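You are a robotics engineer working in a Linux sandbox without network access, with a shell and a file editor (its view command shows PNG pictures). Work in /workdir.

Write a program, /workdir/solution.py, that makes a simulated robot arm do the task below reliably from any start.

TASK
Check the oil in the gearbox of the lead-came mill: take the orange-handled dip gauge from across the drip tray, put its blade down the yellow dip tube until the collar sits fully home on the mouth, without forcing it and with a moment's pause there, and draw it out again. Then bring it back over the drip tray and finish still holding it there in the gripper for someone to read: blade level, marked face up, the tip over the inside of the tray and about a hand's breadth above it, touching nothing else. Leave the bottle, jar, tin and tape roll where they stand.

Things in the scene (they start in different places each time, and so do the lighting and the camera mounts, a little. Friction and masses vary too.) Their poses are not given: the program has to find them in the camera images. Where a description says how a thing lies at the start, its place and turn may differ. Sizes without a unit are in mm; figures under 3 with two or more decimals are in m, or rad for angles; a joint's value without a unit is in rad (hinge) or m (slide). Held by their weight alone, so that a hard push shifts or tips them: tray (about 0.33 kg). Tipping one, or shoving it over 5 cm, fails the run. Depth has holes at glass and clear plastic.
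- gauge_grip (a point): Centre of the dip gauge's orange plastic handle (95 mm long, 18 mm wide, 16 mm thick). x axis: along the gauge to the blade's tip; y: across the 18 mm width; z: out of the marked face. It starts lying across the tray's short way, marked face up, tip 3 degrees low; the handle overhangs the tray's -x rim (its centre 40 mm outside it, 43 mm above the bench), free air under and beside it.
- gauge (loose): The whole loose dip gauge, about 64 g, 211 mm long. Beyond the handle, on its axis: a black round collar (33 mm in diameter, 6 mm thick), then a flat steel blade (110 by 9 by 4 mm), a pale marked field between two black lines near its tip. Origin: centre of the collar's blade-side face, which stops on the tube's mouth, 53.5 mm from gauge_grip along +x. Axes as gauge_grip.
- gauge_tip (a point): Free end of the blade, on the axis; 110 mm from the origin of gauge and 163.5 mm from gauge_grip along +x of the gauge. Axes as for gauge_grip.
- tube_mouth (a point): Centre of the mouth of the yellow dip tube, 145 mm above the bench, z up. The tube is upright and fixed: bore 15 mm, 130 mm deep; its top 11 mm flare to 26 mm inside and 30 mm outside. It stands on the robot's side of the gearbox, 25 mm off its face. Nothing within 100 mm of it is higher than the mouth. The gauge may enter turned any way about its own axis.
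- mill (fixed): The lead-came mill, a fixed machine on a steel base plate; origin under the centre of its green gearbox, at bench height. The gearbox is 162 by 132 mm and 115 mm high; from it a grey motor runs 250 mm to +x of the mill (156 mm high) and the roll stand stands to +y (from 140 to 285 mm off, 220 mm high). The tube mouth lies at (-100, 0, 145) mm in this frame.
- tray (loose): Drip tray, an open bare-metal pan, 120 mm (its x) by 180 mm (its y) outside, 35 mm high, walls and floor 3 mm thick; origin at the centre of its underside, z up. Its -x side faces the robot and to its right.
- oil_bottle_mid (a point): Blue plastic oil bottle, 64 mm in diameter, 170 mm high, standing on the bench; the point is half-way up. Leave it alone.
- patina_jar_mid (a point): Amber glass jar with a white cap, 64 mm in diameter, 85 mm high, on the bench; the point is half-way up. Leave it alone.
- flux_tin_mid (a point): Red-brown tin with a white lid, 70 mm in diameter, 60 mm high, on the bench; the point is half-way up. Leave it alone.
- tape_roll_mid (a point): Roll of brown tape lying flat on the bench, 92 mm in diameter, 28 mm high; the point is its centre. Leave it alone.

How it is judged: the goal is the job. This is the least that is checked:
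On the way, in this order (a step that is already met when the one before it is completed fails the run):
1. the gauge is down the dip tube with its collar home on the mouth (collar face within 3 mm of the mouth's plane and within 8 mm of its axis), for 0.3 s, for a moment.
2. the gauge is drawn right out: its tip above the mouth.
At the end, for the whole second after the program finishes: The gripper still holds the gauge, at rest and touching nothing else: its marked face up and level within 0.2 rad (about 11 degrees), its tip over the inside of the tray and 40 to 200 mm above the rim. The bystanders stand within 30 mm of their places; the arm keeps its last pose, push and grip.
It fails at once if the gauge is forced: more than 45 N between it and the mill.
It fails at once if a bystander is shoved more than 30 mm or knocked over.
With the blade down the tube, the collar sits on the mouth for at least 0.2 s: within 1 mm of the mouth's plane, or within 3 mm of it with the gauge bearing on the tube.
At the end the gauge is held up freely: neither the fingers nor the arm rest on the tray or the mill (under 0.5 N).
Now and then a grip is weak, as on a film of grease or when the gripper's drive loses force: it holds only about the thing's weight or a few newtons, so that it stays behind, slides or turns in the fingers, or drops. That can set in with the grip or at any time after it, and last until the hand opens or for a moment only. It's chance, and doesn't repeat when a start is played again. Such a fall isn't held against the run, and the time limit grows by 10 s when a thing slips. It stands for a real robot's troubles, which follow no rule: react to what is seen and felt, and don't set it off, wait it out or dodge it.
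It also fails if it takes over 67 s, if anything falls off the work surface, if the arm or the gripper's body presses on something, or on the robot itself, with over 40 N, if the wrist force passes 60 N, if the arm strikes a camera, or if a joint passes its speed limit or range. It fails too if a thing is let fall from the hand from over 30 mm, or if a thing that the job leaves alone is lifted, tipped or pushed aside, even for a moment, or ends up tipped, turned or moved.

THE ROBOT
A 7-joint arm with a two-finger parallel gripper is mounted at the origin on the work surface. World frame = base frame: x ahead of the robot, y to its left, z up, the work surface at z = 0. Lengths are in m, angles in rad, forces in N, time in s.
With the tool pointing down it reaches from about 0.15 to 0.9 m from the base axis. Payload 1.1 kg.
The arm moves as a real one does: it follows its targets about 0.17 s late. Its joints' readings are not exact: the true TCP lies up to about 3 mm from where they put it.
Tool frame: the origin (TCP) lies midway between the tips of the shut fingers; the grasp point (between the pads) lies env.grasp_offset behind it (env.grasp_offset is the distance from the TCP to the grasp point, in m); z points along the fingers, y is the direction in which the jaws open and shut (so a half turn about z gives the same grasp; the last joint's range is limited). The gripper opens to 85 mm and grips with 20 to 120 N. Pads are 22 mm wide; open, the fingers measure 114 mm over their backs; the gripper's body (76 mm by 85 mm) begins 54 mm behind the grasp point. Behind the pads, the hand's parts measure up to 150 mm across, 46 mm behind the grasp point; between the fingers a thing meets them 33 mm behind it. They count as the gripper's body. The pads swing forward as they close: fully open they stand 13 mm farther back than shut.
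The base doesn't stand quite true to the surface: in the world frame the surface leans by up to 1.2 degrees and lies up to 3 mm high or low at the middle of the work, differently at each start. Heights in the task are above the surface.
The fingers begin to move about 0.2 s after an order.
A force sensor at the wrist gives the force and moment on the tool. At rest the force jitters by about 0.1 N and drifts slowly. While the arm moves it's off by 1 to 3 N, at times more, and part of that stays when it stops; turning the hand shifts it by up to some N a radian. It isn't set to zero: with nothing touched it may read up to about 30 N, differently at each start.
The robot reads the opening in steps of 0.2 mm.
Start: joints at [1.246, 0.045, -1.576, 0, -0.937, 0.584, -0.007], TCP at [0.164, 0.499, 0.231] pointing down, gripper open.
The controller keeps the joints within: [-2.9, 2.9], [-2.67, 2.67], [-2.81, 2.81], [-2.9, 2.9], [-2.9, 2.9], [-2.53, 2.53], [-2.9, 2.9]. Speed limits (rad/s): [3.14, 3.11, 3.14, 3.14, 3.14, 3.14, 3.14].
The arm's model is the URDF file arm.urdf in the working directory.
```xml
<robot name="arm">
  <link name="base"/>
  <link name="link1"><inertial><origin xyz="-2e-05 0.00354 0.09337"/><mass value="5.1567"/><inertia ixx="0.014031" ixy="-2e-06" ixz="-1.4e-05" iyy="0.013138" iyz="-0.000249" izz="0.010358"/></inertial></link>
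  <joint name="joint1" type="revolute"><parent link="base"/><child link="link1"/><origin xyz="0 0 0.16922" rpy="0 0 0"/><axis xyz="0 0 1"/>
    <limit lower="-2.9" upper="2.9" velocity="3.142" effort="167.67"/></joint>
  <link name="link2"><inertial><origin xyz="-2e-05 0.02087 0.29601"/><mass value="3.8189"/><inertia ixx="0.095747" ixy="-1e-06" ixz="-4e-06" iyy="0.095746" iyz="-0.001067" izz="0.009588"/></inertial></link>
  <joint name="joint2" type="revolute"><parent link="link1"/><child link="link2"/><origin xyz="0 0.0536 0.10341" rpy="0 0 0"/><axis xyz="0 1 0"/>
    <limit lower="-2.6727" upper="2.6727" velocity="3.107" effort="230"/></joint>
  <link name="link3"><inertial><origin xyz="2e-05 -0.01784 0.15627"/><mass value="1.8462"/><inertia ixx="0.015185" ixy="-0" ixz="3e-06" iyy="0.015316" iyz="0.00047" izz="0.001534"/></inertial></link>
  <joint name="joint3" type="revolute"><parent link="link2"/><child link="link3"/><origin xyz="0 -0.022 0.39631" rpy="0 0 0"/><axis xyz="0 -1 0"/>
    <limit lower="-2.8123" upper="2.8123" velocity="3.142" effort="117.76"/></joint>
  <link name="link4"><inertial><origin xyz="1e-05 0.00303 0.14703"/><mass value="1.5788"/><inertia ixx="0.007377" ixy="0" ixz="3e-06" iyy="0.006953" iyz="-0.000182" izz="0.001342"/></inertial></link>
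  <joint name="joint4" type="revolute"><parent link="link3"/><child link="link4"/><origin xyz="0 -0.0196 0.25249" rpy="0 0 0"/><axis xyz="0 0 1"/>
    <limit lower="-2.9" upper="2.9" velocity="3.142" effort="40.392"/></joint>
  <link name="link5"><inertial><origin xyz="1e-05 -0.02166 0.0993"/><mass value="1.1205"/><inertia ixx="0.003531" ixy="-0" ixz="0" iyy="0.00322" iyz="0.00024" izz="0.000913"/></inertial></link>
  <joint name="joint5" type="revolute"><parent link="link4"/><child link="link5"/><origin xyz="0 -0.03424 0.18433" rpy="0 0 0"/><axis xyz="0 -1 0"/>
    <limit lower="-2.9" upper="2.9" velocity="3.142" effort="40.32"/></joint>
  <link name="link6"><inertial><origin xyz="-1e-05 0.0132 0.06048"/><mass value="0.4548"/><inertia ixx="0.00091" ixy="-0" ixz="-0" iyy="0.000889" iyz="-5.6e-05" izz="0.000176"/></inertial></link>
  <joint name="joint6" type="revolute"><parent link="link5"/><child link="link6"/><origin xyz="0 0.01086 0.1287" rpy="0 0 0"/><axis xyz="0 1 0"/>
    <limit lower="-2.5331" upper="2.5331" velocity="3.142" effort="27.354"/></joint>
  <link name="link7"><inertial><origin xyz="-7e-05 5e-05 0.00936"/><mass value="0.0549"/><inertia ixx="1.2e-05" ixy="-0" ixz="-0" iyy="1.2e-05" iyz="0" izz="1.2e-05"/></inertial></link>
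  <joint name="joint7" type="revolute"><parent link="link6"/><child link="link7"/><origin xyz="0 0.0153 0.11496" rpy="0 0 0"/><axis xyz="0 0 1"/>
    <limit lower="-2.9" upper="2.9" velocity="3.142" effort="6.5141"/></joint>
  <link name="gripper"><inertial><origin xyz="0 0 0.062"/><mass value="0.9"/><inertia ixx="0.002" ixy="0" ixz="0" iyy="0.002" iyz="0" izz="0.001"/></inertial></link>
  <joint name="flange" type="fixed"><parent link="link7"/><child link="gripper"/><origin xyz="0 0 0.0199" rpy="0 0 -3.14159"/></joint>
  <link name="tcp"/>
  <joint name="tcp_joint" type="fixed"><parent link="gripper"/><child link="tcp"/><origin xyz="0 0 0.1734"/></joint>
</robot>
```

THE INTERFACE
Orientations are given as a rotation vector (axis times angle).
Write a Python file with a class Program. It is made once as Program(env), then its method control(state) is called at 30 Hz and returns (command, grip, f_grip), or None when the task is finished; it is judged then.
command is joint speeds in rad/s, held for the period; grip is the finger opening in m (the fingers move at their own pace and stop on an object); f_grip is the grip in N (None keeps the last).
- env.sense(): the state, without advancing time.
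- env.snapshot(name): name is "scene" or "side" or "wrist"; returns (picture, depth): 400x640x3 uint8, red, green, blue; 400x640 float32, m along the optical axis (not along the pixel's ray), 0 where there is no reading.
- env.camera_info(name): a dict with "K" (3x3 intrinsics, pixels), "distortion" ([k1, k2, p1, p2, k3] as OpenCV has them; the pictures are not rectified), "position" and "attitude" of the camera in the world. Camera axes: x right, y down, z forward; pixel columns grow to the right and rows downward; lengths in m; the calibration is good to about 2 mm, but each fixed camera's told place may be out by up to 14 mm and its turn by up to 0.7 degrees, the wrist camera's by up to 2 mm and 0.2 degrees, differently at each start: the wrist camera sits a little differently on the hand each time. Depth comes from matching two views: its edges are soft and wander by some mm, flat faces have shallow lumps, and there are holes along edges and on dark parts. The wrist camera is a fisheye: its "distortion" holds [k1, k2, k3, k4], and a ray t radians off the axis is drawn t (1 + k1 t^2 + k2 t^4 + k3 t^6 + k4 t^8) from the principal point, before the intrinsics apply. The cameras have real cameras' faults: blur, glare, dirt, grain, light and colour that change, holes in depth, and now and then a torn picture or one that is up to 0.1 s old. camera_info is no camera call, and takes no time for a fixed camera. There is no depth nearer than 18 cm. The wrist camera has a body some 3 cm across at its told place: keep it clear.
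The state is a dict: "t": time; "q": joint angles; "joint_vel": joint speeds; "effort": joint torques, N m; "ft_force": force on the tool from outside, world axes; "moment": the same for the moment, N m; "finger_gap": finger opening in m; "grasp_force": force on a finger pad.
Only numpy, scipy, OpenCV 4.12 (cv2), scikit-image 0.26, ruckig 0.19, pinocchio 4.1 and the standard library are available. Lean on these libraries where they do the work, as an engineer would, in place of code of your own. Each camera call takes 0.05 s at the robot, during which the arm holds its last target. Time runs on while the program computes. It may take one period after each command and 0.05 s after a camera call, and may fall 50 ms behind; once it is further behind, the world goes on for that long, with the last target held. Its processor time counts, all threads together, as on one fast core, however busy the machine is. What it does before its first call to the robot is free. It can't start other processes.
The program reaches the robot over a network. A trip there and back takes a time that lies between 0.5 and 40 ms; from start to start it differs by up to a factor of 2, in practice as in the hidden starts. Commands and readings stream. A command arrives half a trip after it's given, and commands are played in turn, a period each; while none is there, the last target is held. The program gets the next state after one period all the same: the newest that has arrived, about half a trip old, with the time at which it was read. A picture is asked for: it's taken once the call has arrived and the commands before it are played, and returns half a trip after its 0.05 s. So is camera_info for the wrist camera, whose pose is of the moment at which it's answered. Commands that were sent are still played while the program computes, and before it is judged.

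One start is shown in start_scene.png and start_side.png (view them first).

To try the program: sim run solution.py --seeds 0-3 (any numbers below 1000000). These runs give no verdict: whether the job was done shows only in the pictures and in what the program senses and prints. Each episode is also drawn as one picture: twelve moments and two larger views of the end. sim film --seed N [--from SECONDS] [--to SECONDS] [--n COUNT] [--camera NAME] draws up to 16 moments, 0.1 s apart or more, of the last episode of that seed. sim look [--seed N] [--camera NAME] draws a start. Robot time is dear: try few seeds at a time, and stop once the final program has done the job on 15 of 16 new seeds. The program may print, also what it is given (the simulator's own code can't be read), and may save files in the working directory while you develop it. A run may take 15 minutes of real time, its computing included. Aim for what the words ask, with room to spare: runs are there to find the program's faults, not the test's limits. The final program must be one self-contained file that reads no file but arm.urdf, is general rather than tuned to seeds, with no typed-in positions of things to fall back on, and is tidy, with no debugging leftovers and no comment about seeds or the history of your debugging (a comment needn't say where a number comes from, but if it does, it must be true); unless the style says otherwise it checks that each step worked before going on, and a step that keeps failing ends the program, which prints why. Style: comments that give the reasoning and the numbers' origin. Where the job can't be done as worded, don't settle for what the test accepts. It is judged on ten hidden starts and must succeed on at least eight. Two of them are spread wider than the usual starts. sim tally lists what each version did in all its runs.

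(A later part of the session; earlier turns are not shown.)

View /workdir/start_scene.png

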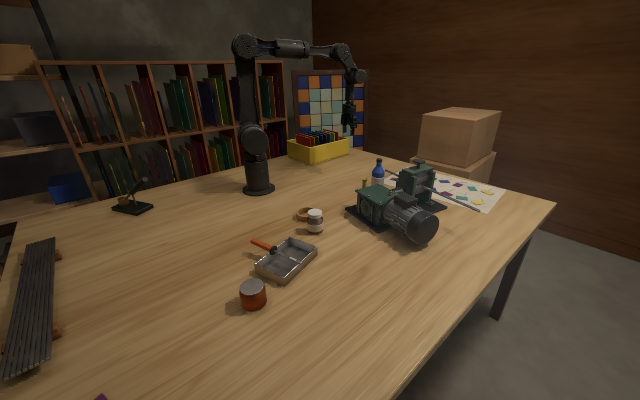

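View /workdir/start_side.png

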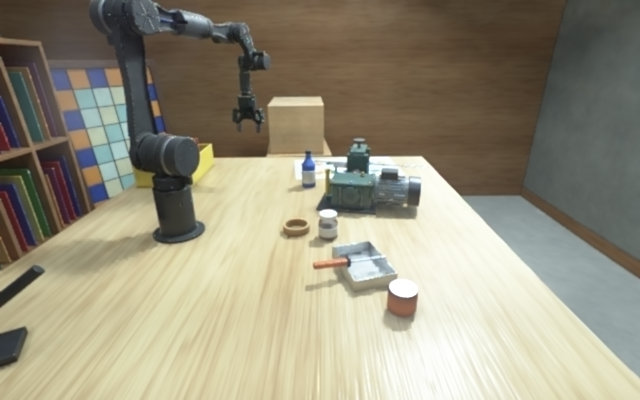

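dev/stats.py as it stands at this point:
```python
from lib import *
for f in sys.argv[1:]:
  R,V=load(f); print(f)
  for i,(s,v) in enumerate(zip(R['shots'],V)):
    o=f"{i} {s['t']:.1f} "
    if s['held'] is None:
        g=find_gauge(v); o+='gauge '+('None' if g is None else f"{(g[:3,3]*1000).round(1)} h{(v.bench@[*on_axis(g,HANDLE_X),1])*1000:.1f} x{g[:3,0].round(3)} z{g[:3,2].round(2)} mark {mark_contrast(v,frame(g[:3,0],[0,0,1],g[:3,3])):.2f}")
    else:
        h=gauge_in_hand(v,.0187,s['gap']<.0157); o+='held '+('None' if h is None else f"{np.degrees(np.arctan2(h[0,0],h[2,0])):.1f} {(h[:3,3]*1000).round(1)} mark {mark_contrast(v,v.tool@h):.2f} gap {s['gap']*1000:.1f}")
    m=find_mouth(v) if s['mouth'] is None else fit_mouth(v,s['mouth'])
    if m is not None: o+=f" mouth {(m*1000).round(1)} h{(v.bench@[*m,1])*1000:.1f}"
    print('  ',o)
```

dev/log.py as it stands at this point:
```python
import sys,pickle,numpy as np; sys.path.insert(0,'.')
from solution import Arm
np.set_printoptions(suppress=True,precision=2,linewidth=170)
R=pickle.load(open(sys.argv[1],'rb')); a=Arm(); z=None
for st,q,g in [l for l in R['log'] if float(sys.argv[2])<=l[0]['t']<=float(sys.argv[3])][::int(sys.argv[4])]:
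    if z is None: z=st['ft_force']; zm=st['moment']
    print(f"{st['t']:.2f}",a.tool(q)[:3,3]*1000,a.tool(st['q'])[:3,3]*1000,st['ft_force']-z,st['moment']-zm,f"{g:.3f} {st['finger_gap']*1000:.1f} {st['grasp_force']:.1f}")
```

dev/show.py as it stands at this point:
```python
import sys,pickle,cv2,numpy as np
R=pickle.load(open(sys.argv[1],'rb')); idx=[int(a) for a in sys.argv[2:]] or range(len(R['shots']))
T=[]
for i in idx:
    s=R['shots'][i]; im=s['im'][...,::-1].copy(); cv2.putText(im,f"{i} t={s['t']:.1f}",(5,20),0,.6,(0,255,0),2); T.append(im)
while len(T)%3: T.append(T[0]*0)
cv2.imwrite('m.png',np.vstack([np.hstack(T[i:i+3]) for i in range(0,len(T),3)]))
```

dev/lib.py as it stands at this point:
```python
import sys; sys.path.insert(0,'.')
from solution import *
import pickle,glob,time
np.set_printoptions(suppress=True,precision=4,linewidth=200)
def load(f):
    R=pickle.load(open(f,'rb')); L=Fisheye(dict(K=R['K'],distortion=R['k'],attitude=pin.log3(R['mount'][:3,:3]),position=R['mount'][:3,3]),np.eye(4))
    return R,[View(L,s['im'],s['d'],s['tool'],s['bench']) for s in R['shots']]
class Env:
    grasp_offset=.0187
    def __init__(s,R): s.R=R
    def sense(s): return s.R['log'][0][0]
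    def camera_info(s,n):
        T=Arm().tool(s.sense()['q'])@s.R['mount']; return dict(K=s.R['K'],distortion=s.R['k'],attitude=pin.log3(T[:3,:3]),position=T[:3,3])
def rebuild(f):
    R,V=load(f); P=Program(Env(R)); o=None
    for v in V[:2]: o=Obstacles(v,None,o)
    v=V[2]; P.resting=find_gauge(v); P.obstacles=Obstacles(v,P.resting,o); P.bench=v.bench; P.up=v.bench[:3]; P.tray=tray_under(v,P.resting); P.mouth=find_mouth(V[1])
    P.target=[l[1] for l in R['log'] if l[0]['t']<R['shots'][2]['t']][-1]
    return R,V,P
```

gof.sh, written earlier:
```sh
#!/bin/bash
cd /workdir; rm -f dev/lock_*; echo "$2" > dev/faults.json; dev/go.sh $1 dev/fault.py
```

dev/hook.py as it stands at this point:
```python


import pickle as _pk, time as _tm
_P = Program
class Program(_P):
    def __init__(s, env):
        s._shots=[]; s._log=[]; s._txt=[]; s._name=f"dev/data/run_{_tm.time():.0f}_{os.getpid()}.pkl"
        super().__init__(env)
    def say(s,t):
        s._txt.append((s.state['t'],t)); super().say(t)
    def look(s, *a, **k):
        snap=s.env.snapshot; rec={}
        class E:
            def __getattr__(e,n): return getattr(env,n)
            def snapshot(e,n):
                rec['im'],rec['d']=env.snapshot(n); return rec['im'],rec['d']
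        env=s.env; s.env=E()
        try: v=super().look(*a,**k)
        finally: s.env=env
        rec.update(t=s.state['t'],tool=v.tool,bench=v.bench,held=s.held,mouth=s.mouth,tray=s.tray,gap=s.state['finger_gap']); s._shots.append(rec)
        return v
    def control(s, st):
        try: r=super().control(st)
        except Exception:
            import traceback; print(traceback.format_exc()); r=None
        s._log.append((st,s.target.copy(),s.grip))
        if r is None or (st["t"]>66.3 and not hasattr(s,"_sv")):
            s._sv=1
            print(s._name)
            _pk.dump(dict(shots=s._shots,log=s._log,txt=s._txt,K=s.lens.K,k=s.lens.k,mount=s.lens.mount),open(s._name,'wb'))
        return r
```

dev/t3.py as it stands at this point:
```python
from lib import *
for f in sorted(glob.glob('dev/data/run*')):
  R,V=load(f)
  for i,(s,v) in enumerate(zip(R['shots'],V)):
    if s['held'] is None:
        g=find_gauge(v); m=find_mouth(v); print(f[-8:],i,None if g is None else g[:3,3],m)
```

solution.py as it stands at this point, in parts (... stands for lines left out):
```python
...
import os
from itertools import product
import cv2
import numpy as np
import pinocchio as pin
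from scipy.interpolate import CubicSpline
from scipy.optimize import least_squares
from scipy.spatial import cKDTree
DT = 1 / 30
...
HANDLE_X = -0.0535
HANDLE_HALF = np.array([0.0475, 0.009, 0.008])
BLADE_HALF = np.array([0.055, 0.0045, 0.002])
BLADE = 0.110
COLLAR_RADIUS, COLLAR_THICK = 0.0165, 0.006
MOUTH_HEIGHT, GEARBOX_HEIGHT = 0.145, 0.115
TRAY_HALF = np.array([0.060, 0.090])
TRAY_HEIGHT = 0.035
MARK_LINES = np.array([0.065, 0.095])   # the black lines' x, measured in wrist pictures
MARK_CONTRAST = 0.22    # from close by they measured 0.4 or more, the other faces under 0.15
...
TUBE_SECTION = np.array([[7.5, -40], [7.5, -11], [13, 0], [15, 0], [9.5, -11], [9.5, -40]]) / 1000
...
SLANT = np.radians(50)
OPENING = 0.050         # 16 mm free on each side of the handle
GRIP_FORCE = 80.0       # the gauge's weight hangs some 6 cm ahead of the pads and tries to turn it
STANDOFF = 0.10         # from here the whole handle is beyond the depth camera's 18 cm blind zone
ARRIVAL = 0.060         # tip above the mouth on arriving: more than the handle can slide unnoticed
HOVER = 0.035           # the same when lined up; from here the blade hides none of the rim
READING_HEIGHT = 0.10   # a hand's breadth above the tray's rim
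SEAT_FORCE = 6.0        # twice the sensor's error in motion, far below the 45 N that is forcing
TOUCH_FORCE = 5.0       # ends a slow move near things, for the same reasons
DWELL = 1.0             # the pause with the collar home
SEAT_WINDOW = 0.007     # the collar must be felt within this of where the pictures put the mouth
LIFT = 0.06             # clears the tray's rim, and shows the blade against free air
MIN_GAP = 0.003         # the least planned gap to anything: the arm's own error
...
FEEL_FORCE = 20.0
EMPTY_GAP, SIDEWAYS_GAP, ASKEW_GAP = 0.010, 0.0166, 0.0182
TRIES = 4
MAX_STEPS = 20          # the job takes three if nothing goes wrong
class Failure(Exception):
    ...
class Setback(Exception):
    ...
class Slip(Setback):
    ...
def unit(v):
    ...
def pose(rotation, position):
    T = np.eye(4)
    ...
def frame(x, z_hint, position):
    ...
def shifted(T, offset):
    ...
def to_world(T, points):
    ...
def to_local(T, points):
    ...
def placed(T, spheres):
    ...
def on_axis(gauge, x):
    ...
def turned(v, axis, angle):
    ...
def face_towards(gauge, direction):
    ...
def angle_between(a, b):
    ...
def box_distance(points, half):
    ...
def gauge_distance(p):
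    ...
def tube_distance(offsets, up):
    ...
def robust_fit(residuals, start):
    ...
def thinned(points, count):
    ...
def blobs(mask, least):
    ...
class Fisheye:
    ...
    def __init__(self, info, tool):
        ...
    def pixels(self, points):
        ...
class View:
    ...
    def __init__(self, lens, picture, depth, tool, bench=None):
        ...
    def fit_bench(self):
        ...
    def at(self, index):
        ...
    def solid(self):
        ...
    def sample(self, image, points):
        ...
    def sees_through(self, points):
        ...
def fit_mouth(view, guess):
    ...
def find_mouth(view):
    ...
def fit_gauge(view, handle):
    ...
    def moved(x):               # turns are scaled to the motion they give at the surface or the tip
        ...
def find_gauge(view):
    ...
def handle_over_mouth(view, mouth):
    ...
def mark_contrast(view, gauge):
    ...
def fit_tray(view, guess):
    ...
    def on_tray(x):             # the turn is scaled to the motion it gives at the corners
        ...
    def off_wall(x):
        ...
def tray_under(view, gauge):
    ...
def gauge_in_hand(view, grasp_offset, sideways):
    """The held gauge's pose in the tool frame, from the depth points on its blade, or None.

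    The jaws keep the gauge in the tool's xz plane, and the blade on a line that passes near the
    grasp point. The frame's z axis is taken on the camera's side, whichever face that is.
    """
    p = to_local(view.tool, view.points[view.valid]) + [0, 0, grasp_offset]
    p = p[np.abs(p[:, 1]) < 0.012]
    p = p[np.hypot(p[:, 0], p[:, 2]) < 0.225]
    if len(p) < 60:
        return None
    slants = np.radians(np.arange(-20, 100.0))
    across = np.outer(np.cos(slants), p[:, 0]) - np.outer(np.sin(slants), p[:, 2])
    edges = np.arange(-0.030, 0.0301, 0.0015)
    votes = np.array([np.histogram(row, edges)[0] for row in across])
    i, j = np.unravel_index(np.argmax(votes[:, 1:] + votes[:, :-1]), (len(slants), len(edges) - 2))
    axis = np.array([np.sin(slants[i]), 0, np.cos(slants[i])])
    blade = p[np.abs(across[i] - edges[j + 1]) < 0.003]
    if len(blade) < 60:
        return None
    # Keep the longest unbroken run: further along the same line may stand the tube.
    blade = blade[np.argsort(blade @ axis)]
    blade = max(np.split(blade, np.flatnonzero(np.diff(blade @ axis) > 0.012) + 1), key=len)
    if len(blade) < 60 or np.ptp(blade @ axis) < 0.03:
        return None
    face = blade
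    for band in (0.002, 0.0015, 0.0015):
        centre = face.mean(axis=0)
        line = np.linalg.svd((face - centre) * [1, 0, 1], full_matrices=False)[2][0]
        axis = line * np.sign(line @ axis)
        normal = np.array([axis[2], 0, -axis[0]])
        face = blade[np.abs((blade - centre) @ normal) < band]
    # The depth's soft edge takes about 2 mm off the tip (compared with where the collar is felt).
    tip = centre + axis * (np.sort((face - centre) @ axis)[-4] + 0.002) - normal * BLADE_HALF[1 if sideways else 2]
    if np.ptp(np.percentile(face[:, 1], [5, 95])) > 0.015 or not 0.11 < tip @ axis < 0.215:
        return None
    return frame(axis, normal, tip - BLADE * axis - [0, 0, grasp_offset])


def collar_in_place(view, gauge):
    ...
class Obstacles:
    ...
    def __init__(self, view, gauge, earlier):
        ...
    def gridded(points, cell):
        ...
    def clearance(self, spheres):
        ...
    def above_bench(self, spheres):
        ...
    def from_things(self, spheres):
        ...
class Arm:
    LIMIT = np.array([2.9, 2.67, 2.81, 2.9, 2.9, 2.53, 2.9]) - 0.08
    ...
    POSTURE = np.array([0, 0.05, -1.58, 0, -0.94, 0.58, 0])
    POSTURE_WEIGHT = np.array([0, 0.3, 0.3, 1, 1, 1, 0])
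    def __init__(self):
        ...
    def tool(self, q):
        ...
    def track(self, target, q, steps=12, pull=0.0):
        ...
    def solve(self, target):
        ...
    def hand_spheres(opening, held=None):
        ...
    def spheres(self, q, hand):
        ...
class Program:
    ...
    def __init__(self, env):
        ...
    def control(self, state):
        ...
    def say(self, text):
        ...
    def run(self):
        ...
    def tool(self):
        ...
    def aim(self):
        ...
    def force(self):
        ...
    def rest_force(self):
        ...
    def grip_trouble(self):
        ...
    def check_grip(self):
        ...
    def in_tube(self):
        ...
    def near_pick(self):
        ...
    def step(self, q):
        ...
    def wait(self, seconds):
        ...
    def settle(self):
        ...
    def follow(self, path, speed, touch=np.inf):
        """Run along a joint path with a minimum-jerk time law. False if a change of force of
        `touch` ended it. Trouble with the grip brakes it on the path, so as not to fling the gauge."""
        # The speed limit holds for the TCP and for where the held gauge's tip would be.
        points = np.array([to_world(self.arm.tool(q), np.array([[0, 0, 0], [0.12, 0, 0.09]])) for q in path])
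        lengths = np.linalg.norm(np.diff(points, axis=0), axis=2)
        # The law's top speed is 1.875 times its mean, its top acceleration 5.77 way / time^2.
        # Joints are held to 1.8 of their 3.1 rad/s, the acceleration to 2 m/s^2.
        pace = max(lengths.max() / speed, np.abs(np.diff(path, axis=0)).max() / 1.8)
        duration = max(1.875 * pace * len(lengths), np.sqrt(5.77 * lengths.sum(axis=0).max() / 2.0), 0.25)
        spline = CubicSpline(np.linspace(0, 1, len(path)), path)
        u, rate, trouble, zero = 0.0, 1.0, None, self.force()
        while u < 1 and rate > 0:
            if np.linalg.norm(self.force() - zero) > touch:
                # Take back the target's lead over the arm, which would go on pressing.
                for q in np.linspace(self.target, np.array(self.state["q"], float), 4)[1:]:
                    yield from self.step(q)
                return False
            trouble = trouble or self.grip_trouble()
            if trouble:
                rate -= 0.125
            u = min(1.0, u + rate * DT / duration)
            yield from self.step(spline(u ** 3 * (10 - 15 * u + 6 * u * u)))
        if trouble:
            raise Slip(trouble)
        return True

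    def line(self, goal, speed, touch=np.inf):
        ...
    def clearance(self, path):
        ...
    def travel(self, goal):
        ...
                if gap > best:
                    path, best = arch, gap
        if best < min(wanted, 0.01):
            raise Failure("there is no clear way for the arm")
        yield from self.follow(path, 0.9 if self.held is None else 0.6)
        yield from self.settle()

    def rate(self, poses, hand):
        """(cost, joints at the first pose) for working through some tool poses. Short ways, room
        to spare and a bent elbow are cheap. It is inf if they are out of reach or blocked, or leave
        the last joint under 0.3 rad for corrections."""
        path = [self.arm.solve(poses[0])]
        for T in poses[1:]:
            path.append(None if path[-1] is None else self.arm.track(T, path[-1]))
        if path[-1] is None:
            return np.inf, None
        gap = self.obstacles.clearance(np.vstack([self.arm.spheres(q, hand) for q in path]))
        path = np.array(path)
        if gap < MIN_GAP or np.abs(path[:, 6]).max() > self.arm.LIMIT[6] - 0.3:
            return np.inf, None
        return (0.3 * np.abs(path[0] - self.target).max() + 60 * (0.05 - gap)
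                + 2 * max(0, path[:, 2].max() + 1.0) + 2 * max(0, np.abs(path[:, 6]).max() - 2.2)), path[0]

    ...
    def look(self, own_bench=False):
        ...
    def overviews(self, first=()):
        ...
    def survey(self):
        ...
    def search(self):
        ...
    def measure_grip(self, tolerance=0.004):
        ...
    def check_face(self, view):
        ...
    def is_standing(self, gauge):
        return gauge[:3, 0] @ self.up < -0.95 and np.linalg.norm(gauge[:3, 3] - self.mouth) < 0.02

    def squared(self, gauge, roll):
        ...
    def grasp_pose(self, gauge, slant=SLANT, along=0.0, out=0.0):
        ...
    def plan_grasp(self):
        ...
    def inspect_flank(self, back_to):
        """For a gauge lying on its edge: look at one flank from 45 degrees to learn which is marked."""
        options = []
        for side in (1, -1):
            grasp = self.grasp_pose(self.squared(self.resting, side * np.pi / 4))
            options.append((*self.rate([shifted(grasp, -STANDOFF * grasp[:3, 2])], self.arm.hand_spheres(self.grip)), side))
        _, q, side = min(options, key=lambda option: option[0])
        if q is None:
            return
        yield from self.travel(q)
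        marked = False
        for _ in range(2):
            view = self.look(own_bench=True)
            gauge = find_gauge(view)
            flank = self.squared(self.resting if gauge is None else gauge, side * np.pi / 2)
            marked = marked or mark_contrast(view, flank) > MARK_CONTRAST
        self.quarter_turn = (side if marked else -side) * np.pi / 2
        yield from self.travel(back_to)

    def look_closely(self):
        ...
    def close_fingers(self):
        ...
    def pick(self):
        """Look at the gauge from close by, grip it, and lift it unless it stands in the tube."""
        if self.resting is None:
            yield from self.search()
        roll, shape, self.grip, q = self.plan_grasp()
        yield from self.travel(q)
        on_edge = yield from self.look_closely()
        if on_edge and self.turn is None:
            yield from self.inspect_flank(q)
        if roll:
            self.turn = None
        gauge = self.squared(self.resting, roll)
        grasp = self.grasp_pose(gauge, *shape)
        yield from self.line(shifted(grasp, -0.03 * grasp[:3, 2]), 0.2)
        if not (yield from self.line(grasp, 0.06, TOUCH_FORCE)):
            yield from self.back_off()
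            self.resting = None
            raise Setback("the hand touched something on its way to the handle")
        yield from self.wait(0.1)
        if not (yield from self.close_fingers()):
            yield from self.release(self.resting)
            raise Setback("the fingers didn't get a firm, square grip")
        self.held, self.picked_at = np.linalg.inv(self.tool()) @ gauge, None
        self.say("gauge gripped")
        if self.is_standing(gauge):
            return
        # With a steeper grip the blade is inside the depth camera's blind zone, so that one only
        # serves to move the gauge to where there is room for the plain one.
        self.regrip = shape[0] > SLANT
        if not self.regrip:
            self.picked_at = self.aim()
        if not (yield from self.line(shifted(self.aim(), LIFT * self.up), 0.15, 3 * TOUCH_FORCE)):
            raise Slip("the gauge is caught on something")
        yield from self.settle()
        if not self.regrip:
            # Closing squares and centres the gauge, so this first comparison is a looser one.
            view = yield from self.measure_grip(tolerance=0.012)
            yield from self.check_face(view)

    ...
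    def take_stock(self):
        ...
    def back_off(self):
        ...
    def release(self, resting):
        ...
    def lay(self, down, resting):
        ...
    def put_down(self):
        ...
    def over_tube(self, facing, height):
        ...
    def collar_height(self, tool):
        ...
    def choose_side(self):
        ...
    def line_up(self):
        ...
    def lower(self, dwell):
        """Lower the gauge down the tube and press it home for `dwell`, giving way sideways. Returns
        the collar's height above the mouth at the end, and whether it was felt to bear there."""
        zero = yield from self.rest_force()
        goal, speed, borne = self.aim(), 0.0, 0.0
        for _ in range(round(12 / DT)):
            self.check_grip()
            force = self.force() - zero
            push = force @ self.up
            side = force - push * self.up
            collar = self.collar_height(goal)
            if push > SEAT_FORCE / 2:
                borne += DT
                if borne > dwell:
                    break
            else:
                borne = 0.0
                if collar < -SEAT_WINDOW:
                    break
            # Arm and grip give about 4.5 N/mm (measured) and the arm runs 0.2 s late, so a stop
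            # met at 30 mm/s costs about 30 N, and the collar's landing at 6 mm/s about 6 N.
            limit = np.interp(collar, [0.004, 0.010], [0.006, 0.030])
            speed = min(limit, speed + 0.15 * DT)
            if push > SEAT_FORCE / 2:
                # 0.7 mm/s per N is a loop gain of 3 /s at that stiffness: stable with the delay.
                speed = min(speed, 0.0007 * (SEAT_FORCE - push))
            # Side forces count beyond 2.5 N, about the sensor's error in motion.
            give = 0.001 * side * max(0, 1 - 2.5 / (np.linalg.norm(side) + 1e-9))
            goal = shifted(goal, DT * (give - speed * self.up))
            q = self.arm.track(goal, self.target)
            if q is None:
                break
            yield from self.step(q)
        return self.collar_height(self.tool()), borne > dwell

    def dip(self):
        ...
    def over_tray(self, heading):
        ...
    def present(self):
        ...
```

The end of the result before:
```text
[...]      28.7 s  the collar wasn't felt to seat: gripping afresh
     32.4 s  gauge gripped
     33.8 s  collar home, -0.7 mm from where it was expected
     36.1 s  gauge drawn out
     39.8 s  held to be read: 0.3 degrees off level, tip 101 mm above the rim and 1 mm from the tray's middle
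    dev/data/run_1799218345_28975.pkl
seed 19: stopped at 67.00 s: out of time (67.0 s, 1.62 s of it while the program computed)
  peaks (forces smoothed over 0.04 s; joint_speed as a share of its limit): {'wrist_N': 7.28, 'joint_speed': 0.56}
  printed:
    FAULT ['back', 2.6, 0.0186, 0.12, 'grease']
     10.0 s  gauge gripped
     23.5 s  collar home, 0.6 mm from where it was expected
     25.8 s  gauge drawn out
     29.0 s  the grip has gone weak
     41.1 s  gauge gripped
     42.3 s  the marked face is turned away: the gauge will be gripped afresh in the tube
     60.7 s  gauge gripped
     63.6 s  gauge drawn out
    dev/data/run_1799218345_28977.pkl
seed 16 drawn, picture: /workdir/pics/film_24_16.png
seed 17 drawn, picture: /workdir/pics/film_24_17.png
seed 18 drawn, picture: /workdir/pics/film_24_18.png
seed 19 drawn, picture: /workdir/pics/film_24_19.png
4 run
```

```bash
cd /workdir; f=dev/data/run_1799218345_28969.pkl; python dev/stats.py $f; python dev/log.py $f 46.5 48.4 3 | cut -c1-140; echo; python dev/log.py dev/data/run_1799218345_28975.pkl 25.5 28 4 | cut -c1-140;  python dev/stats.py dev/data/run_1799218345_28977.pkl | sed 's/ mouth.*//'; sim film --seed 17 --from 26.5 --to 46 --n 16 --camera side; ls -la dev/data | tail -5
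```

```text
dev/data/run_1799218345_28969.pkl
   0 0.2 gauge None mouth [507.9  45.7 146.5] h145.0
   1 2.4 gauge [ 474.2 -197.    44.8] h44.5 x[ 0.762  0.645 -0.059] z[0.08 0.   1.  ] mark 0.13 mouth [507.8  50.2 146. ] h144.4
   2 4.1 gauge [ 472.7 -199.3   45.5] h44.1 x[ 0.756  0.651 -0.061] z[ 0.65 -0.76  0.03] mark 0.41 mouth [511.6  50.9 149.2] h145.9
   3 6.8 gauge [ 472.4 -202.9   47.5] h44.9 x[ 0.758  0.65  -0.058] z[ 0.09 -0.02  1.  ] mark 0.52 mouth [511.5  47.1 149.7] h145.8
   4 10.9 held 50.4 [40.1 -0.6 16.6] mark 0.73 gap 16.7 mouth [510.3  47.2 149.4] h146.1
   5 15.4 gauge [ 501.1 -195.2   45.6] h44.4 x[ 0.534  0.843 -0.054] z[ 0.85 -0.53  0.02] mark 0.00 mouth [509.1  50.9 146.9] h144.1
   6 18.3 gauge [ 502.1 -198.2   47.6] h44.4 x[ 0.539  0.841 -0.046] z[ 0.84 -0.54 -0.02] mark 0.05 mouth [511.3  46.7 149.9] h146.1
   7 19.7 gauge [ 502.3 -198.    47.3] h44.0 x[ 0.538  0.842 -0.044] z[ 0.84 -0.54 -0.03] mark 0.16 mouth [511.7  47.3 149.1] h145.4
   8 19.7 gauge [ 502.3 -197.9   47.4] h44.1 x[ 0.537  0.842 -0.045] z[ 0.84 -0.54  0.03] mark 0.18 mouth [511.4  47.4 150. ] h146.3
   9 25.4 held 50.5 [56.7 -0.6 30.6] mark 0.03 gap 14.8 mouth [510.8  47.6 149.4] h146.0
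   10 29.6 held 50.3 [61.4 -0.1 33.8] mark 0.02 gap 14.8 mouth [510.   48.4 148.6] h145.2
   11 30.4 held 50.1 [61.2 -0.1 33.7] mark 0.02 gap 14.8 mouth [510.   48.4 148.8] h145.4
   12 43.7 gauge [508.3  49.2 145.2] h198.4 x[-0.011 -0.004 -1.   ] z[ 0.25  0.97 -0.01] mark 0.00 mouth [505.   50.  151.3] h150.9
   13 49.5 gauge [510.   50.4 145.4] h198.4 x[-0.011 -0.007 -1.   ] z[ 0.25  0.97 -0.01] mark 0.00 mouth [505.8  50.9 151.9] h151.4
   14 55.9 gauge [510.8  50.2 145.3] h198.4 x[-0.005  0.001 -1.   ] z[ 0.26  0.96 -0.  ] mark 0.00 mouth [505.9  51.  152.3] h151.8
   15 62.2 gauge [511.2  49.2 145.3] h198.3 x[-0.01  -0.012 -1.   ] z[ 0.3   0.96 -0.01] mark 0.00 mouth [505.6  50.8 153. ] h152.5
46.51 [522.7   45.73 186.68] [523.21  46.04 187.7 ] [0. 0. 0.] [0. 0. 0.] 0.000 16.9 79.9
46.61 [522.7   45.73 186.68] [523.21  46.04 187.7 ] [ 0.17 -0.08 -0.02] [-0.01  0.   -0.  ] 0.000 16.9 79.9
46.71 [522.7   45.73 186.68] [523.21  46.01 187.71] [ 0.12 -0.13  0.01] [-0.01  0.01 -0.01] 0.000 16.9 79.9
46.81 [522.7   45.73 186.51] [523.21  46.03 187.7 ] [ 0.08 -0.01  0.1 ] [-0.01  0.    0.  ] 0.000 16.9 79.9
46.91 [522.69  45.73 185.91] [523.19  45.99 187.66] [-0.04  0.08  0.36] [-0.02 -0.03 -0.01] 0.000 16.9 79.9
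47.01 [522.69  45.73 185.31] [523.38  46.07 187.7 ] [-0.23  0.07  1.44] [-0.07 -0.11 -0.02] 0.000 16.9 79.9
47.11 [522.69  45.72 184.71] [523.65  46.21 187.68] [-0.05 -0.3   1.92] [-0.09 -0.16 -0.03] 0.000 16.9 79.9
47.21 [522.69  45.72 184.11] [523.99  46.41 187.7 ] [-0.07 -0.37  2.02] [-0.1  -0.18 -0.04] 0.000 16.9 79.9
47.31 [522.69  45.72 184.11] [524.35  46.58 187.68] [-0.19 -0.14  2.16] [-0.11 -0.2  -0.03] 0.040 16.9 79.9
47.41 [522.69  45.72 184.11] [524.56  46.59 187.7 ] [-0.8  -0.4   3.77] [-0.19 -0.24 -0.06] 0.040 16.9 80.2
47.51 [522.69  45.72 184.11] [524.24  46.45 186.96] [ 0.18 -0.13  0.73] [-0.03 -0.08 -0.01] 0.040 24.0 0.0
47.61 [522.69  45.72 184.11] [523.47  46.03 185.57] [-0.03  0.23  0.49] [-0.03 -0.06 -0.01] 0.040 38.7 0.0
47.71 [522.69  45.72 184.11] [523.23  45.88 185.11] [ 0.18 -0.01  0.32] [-0.03 -0.06 -0.01] 0.040 40.0 0.0
47.81 [522.69  45.72 184.11] [523.18  45.9  185.01] [ 0.17 -0.15  0.41] [-0.04 -0.06 -0.01] 0.040 40.0 0.0
47.91 [521.93  45.92 184.78] [523.18  45.98 184.99] [0.04 0.06 0.56] [-0.03 -0.07 -0.02] 0.040 40.0 0.0
48.01 [517.61  47.07 188.54] [523.14  45.94 184.92] [ 0.18 -0.19  0.57] [-0.04 -0.08 -0.  ] 0.040 40.0 0.0
48.11 [508.6   49.47 196.38] [522.5   46.58 185.3 ] [ 0.66 -0.04  0.09] [-0.03 -0.07 -0.01] 0.040 40.0 0.0
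48.21 [495.74  52.89 207.58] [517.05  47.06 188.78] [ 1.35  0.15 -0.1 ] [-0.04 -0.06 -0.02] 0.040 40.0 0.0
48.31 [481.11  56.78 220.32] [508.02  49.45 197.17] [ 1.16  0.35 -0.03] [-0.03 -0.06 -0.01] 0.040 40.0 0.0

25.51 [596.65  78.17 188.62] [597.19  77.84 189.64] [0. 0. 0.] [0. 0. 0.] 0.000 16.7 80.0
25.64 [596.65  78.17 188.62] [597.2   77.86 189.66] [-0.02  0.07 -0.07] [0.01 0.   0.01] 0.000 16.7 80.0
25.77 [596.65  78.17 188.45] [597.19  77.87 189.63] [ 0.02 -0.01  0.09] [0.01 0.01 0.01] 0.000 16.7 80.0
25.91 [596.65  78.12 187.65] [597.17  77.7  189.61] [-1.1  -4.34  0.52] [-0.58  0.01 -0.45] 0.000 16.7 79.8
26.04 [596.65  78.12 187.25] [597.38  77.51 189.44] [ 0.48 -0.79 -0.07] [-0.15 -0.08 -0.09] 0.000 17.8 18.4
26.18 [596.65  78.12 187.25] [597.51  77.43 189.16] [ 0.37 -0.33 -0.35] [-0.09 -0.07 -0.03] 0.000 17.8 16.5
26.31 [596.65  78.12 187.25] [597.52  77.4  189.08] [ 0.34 -0.32 -0.4 ] [-0.09 -0.04 -0.04] 0.000 17.8 16.5
26.44 [596.65  78.12 187.25] [597.55  77.56 189.07] [ 0.42 -1.25 -0.9 ] [-0.2   0.02 -0.16] 0.000 17.8 16.5
26.57 [596.66  78.12 186.89] [597.59  77.68 189.1 ] [ 0.29 -1.68 -1.28] [-0.25  0.06 -0.2 ] 0.000 17.8 16.5
26.71 [596.68  78.13 186.09] [597.71  77.79 189.12] [-0.12 -1.86 -1.06] [-0.28  0.05 -0.24] 0.000 17.8 16.5
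26.84 [596.69  78.13 185.29] [597.82  77.78 188.67] [ 0.26 -1.67 -0.32] [-0.31 -0.03 -0.23] 0.000 17.8 16.5
26.98 [596.71  78.14 184.49] [597.81  77.78 187.88] [ 0.22 -1.47 -0.41] [-0.31 -0.04 -0.22] 0.000 17.8 16.3
27.11 [596.72  78.15 183.69] [597.85  77.78 187.15] [ 0.21 -1.83 -0.27] [-0.29 -0.06 -0.21] 0.000 17.8 16.2
27.24 [596.72  78.15 183.49] [597.82  77.76 186.33] [ 0.28 -1.8  -0.67] [-0.29 -0.05 -0.22] 0.040 17.8 16.0
27.38 [596.72  78.15 183.49] [597.72  77.76 185.65] [ 0.68 -1.7  -0.4 ] [-0.28 -0.06 -0.2 ] 0.040 17.8 15.7
27.51 [596.72  78.15 183.49] [598.53  81.18 185.44] [ 2.09  2.89 -1.97] [ 0.59 -0.12  0.47] 0.040 34.9 0.0
27.64 [596.72  78.15 183.49] [598.18  80.96 184.89] [ 2.24  3.03 -1.93] [ 0.59 -0.12  0.47] 0.040 40.0 0.0
27.77 [596.69  78.16 183.51] [597.99  80.84 184.63] [ 2.04  2.96 -1.58] [ 0.59 -0.12  0.47] 0.040 40.0 0.0
27.91 [593.56  79.02 186.15] [597.6   79.63 184.47] [ 2.53  3.19 -1.88] [ 0.59 -0.12  0.47] 0.040 40.0 0.0
dev/data/run_1799218345_28977.pkl
   0 0.6 gauge None
   1 2.7 gauge [ 573.6 -242.5   39.2] h44.4 x[ 0.871  0.49  -0.035] z[ 0.04 -0.01  1.  ] mark 0.39
   2 4.4 gauge [ 577.7 -243.9   41.8] h44.7 x[ 0.865  0.501 -0.034] z[0.03 0.01 1.  ] mark 0.38
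   3 7.0 gauge [ 574.  -245.5   42.1] h44.7 x[ 0.869  0.494 -0.029] z[0.03 0.   1.  ] mark 0.52
   4 11.2 held 50.1 [39.7 -0.6 16.4] mark 0.72 gap 16.7
   5 15.0 held 50.3 [39.3 -0.5 16.2] mark 0.41 gap 16.7
   6 16.0 held 50.0 [39.3 -0.4 15.6] mark 0.37 gap 16.7
   7 25.8 held 50.2 [39.6 -0.5 16.3] mark 0.35 gap 16.7
   8 32.1 gauge [ 522.4 -301.8   25.1] h16.8 x[0.911 0.359 0.204] z[ 0.38 -0.93 -0.05] mark 0.09
   9 35.0 gauge [ 520.  -304.3   26. ] h17.4 x[0.913 0.352 0.204] z[ 0.36 -0.93  0.02] mark 0.02
   10 36.5 gauge [ 521.  -305.3   26.4] h17.3 x[0.914 0.354 0.201] z[ 0.36 -0.93 -0.01] mark -0.01
   11 36.6 gauge [ 521.1 -305.1   26.3] h17.3 x[0.913 0.355 0.202] z[ 0.36 -0.93  0.01] mark 0.01
   12 42.3 held 50.1 [32.3 -0.9 20.7] mark 0.07 gap 14.1
   13 46.9 held 50.1 [32.  -0.9 20. ] mark 0.05 gap 14.1
   14 47.9 held 50.4 [32.1 -0.9 20.7] mark 0.01 gap 14.1
   15 57.7 gauge [443.2 272.4 144.3] h197.9 x[ 0.001  0.015 -1.   ] z[0.03 1.   0.01] mark 0.00
   16 63.6 held 51.0 [40.1 -1.1 13.6] mark 0.58 gap 16.7
picture: /workdir/pics/part_2_17.png
-rw-r--r-- 1 agent agent 23948020 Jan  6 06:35 run_1799217241_23444.pkl
-rw-r--r-- 1 agent agent 29706017 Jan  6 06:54 run_1799218345_28969.pkl
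-rw-r--r-- 1 agent agent 22119015 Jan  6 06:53 run_1799218345_28975.pkl
-rw-r--r-- 1 agent agent 31487685 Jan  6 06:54 run_1799218345_28977.pkl
-rw-r--r-- 1 agent agent 67108864 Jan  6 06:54 run_1799218346_28970.pkl
```

View /workdir/pics/part_2_17.png

```bash
cd /workdir; rm dev/data/run_1799218346_28970.pkl; sim film --seed 17 --from 27 --to 42 --n 12 --camera wrist; python dev/show.py dev/data/run_1799218345_28969.pkl 6 7 9 10 11 12
```

View /workdir/m.png

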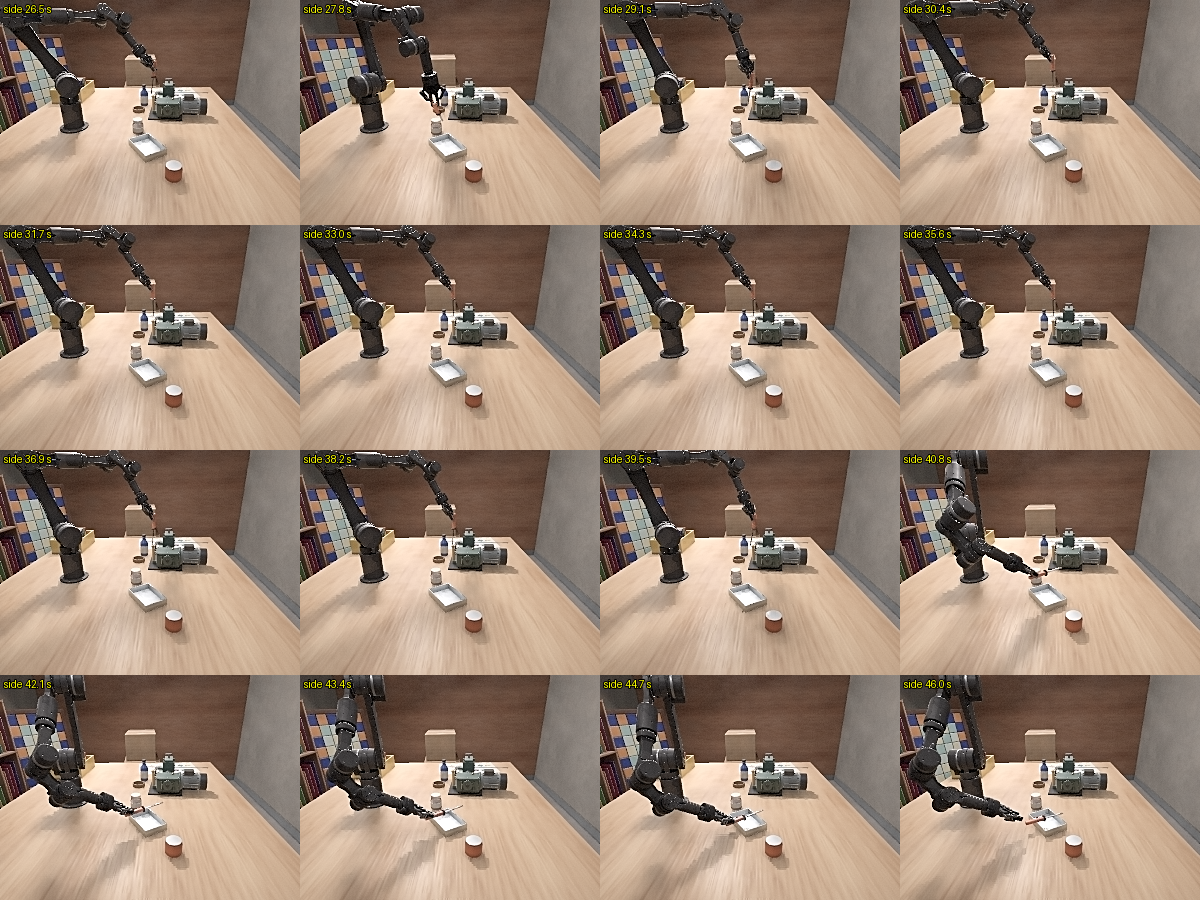

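```text
picture: /workdir/pics/part_3_17.png
```

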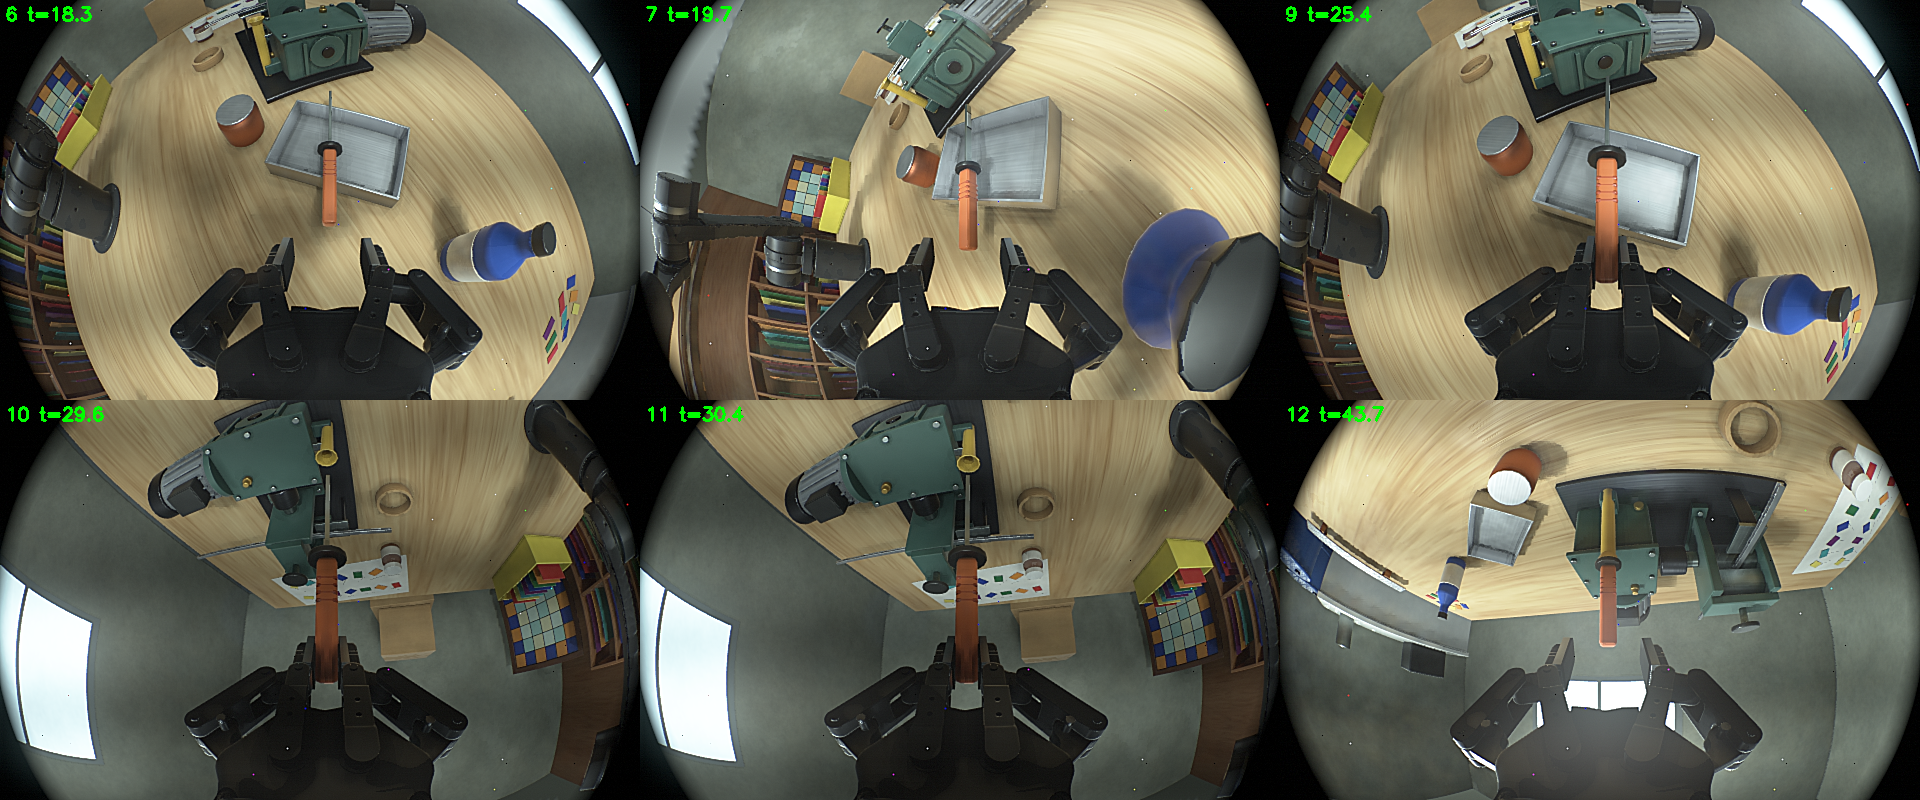

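```bash
cd /workdir; cat > dev/e7.py <<'EOF'
exec(open('dev/ed.py').read())
rep('''        if self.is_standing(gauge):
            return
''','''        if self.is_standing(gauge):
            # It rests on the mouth, so it gives that height free of the arm's error in this posture.
            self.mouth = self.mouth + self.up * ((gauge[:3, 3] - self.mouth) @ self.up)
            return
''')
rep('''np.linalg.norm(gauge[:3, 3] - self.mouth) < 0.02''','''np.linalg.norm(gauge[:3, 3] - self.mouth) < 0.015''')
rep('''                if collar < -SEAT_WINDOW:
''','''                if self.collar_height(self.tool()) < -SEAT_WINDOW:
''')
rep('''    p = to_local(view.tool, view.points[view.valid]) + [0, 0, grasp_offset]
    p = p[np.abs(p[:, 1]) < 0.012]
    p = p[np.hypot(p[:, 0], p[:, 2]) < 0.225]
''','''    p = to_local(view.tool, view.points[view.valid & (view.red < 0.2)]) + [0, 0, grasp_offset]
    p = p[np.abs(p[:, 1]) < 0.012]
    p = p[np.hypot(p[:, 0], p[:, 2]) < 0.25]        # held by its very end, the tip is 0.23 away
''')
rep('tip @ axis < 0.215','tip @ axis < 0.24')
between("        # The law's top speed","        u, rate, trouble","""        # The law's top speed is 1.875 times its mean, its top acceleration 5.77 way / time^2.
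        # Joints are held to 2.1 of their 3.1 rad/s, the acceleration to 2 m/s^2.
        times = np.maximum(lengths.max(axis=1) / speed, np.abs(np.diff(path, axis=0)).max(axis=1) / 2.1)
        times = np.cumsum([0, *(times + 1e-6)])
        duration = max(1.875 * times[-1], np.sqrt(5.77 * lengths.sum(axis=0).max() / 2.0), 0.25)
        spline = CubicSpline(times / times[-1], path)
""")
rep('def rate(self, poses, hand):','def rate(self, poses, hand, least=MIN_GAP):')
rep('if gap < MIN_GAP or np.abs','if gap < least or np.abs')
rep('''            options.append((*self.rate([shifted(grasp, -STANDOFF * grasp[:3, 2])], self.arm.hand_spheres(self.grip)), side))
''','''            standoff = shifted(grasp, -STANDOFF * grasp[:3, 2])
            options.append((*self.rate([standoff], self.arm.hand_spheres(self.grip), least=0.015), side))
''')
rep('''        if q is None:
            return
        yield from self.travel(q)
        marked''','''        if q is None:           # no room: the turn is guessed, and checked once the gauge is drawn out
            return
        yield from self.travel(q)
        marked''')
save()
EOF
python dev/e7.py
python - <<'E'
s=open('dev/hook.py').read()
s=s.replace("s._shots.append(rec)","rec['d']=rec['d'].astype('f2'); s._shots.append(rec) if len(s._shots)<40 else None")
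open('dev/hook.py','w').write(s)
s=open('dev/lib.py').read().replace("s['d'],","s['d'].astype('f4'),"); open('dev/lib.py','w').write(s)
E
cat > dev/t9.py <<'E'
from lib import *
R,V=load('dev/data/run_1799218345_28969.pkl')
for i in (7,8):
  v=V[i]; g=find_gauge(v); print([mark_contrast(v,frame(g[:3,0],turned(v.bench[:3],g[:3,0],k*np.pi/2),g[:3,3])) for k in (1,-1)],(v.camera[:3,3]-g[:3,3])@turned(v.bench[:3],g[:3,0],np.pi/2))
n=b=0;M=[]
for f in sorted(glob.glob('dev/data/run*'))[1:]:
  R,V=load(f)
  for s,v in zip(R['shots'],V):
    if s['held'] is not None:
        h=gauge_in_hand(v,.0187,s['gap']<.015); n+=1
        if h is None: print('none',f,s['t'],s['gap'])
        else: M.append((s['gap']>.015,mark_contrast(v,v.tool@h)))
M=np.array(M); print(n,np.sort(M[M[:,0]>0,1])[:5],M[M[:,0]==0,1].max())
E
python dev/t9.py;  dev/gof.sh 16,17,20,21 '[["back",2.4,0.0186,0.08,"grease"],["out",0.5,0.0186,0.12,"grease"],["back",1.3,0.0186,0.1],["out",1.6,0.03,0.3]]'
```

```text
[np.float64(0.39852322149343566), np.float64(0.3021569498845198)] 0.16693146424509925
[np.float64(0.39592360025414775), np.float64(0.3114573349814397)] 0.16696955923542559
none dev/data/run_1799215878_3129.pkl 19.3333 0.016692
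none dev/data/run_1799217241_23442.pkl 17.0417 0.009202
none dev/data/run_1799218345_28977.pkl 47.8917 0.014124
126 [0.0231 0.0253 0.0262 0.0268 0.3366] 0.14060990739578627
seed 16: ran (37.44 s, 0.39 s of it while the program computed)
  peaks (forces smoothed over 0.04 s; joint_speed as a share of its limit): {'wrist_N': 7.88, 'joint_speed': 0.65}
  printed:
    FAULT ['out', 0.5, 0.0186, 0.12, 'grease']
      9.1 s  gauge gripped
     10.9 s  the grip has gone weak
     19.1 s  gauge gripped
     31.1 s  collar home, 0.3 mm from where it was expected
     33.4 s  gauge drawn out
     36.1 s  held to be read: 0.4 degrees off level, tip 100 mm above the rim and 1 mm from the tray's middle
    dev/data/run_1799218563_5055.pkl
seed 17: ran (64.45 s, 0.82 s of it while the program computed)
  peaks (forces smoothed over 0.04 s; joint_speed as a share of its limit): {'wrist_N': 8.66, 'joint_speed': 0.66}
  printed:
    FAULT ['back', 2.4, 0.0186, 0.08, 'grease']
      9.1 s  gauge gripped
     21.0 s  collar home, 4.2 mm from where it was expected
     23.3 s  gauge drawn out
     26.4 s  the gauge has left the fingers
     38.1 s  gauge gripped
     39.3 s  the marked face is turned away: the gauge will be gripped afresh in the tube
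     56.8 s  gauge gripped
     59.8 s  gauge drawn out
     63.1 s  held to be read: 0.3 degrees off level, tip 100 mm above the rim and 2 mm from the tray's middle
    dev/data/run_1799218563_5056.pkl
seed 20: ran (33.32 s, 0.42 s of it while the program computed)
  peaks (forces smoothed over 0.04 s; joint_speed as a share of its limit): {'wrist_N': 6.07, 'joint_speed': 0.66}
  printed:
    FAULT ['out', 1.6, 0.03, 0.3]
      9.0 s  gauge gripped
     12.1 s  the grip has gone weak
     21.6 s  the fingers didn't get a firm, square grip
     25.3 s  gauge gripped
     26.8 s  collar home, -0.1 mm from where it was expected
     29.1 s  gauge drawn out
     31.9 s  held to be read: 0.1 degrees off level, tip 101 mm above the rim and 1 mm from the tray's middle
    dev/data/run_1799218563_5057.pkl
seed 21: ran (37.69 s, 0.86 s of it while the program computed)
  peaks (forces smoothed over 0.04 s; joint_speed as a share of its limit): {'wrist_N': 6.68, 'joint_speed': 0.65}
  printed:
    FAULT ['back', 1.3, 0.0186, 0.1]
      9.0 s  gauge gripped
     21.0 s  collar home, 0.8 mm from where it was expected
     23.3 s  gauge drawn out
     25.1 s  the grip has gone weak
     33.5 s  gauge gripped
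     36.4 s  held to be read: 0.1 degrees off level, tip 101 mm above the rim and 0 mm from the tray's middle
    dev/data/run_1799218563_5059.pkl
seed 16 drawn, picture: /workdir/pics/film_28_16.png
seed 17 drawn, picture: /workdir/pics/film_28_17.png
seed 20 drawn, picture: /workdir/pics/film_28_20.png
seed 21 drawn, picture: /workdir/pics/film_28_21.png
4 run
```

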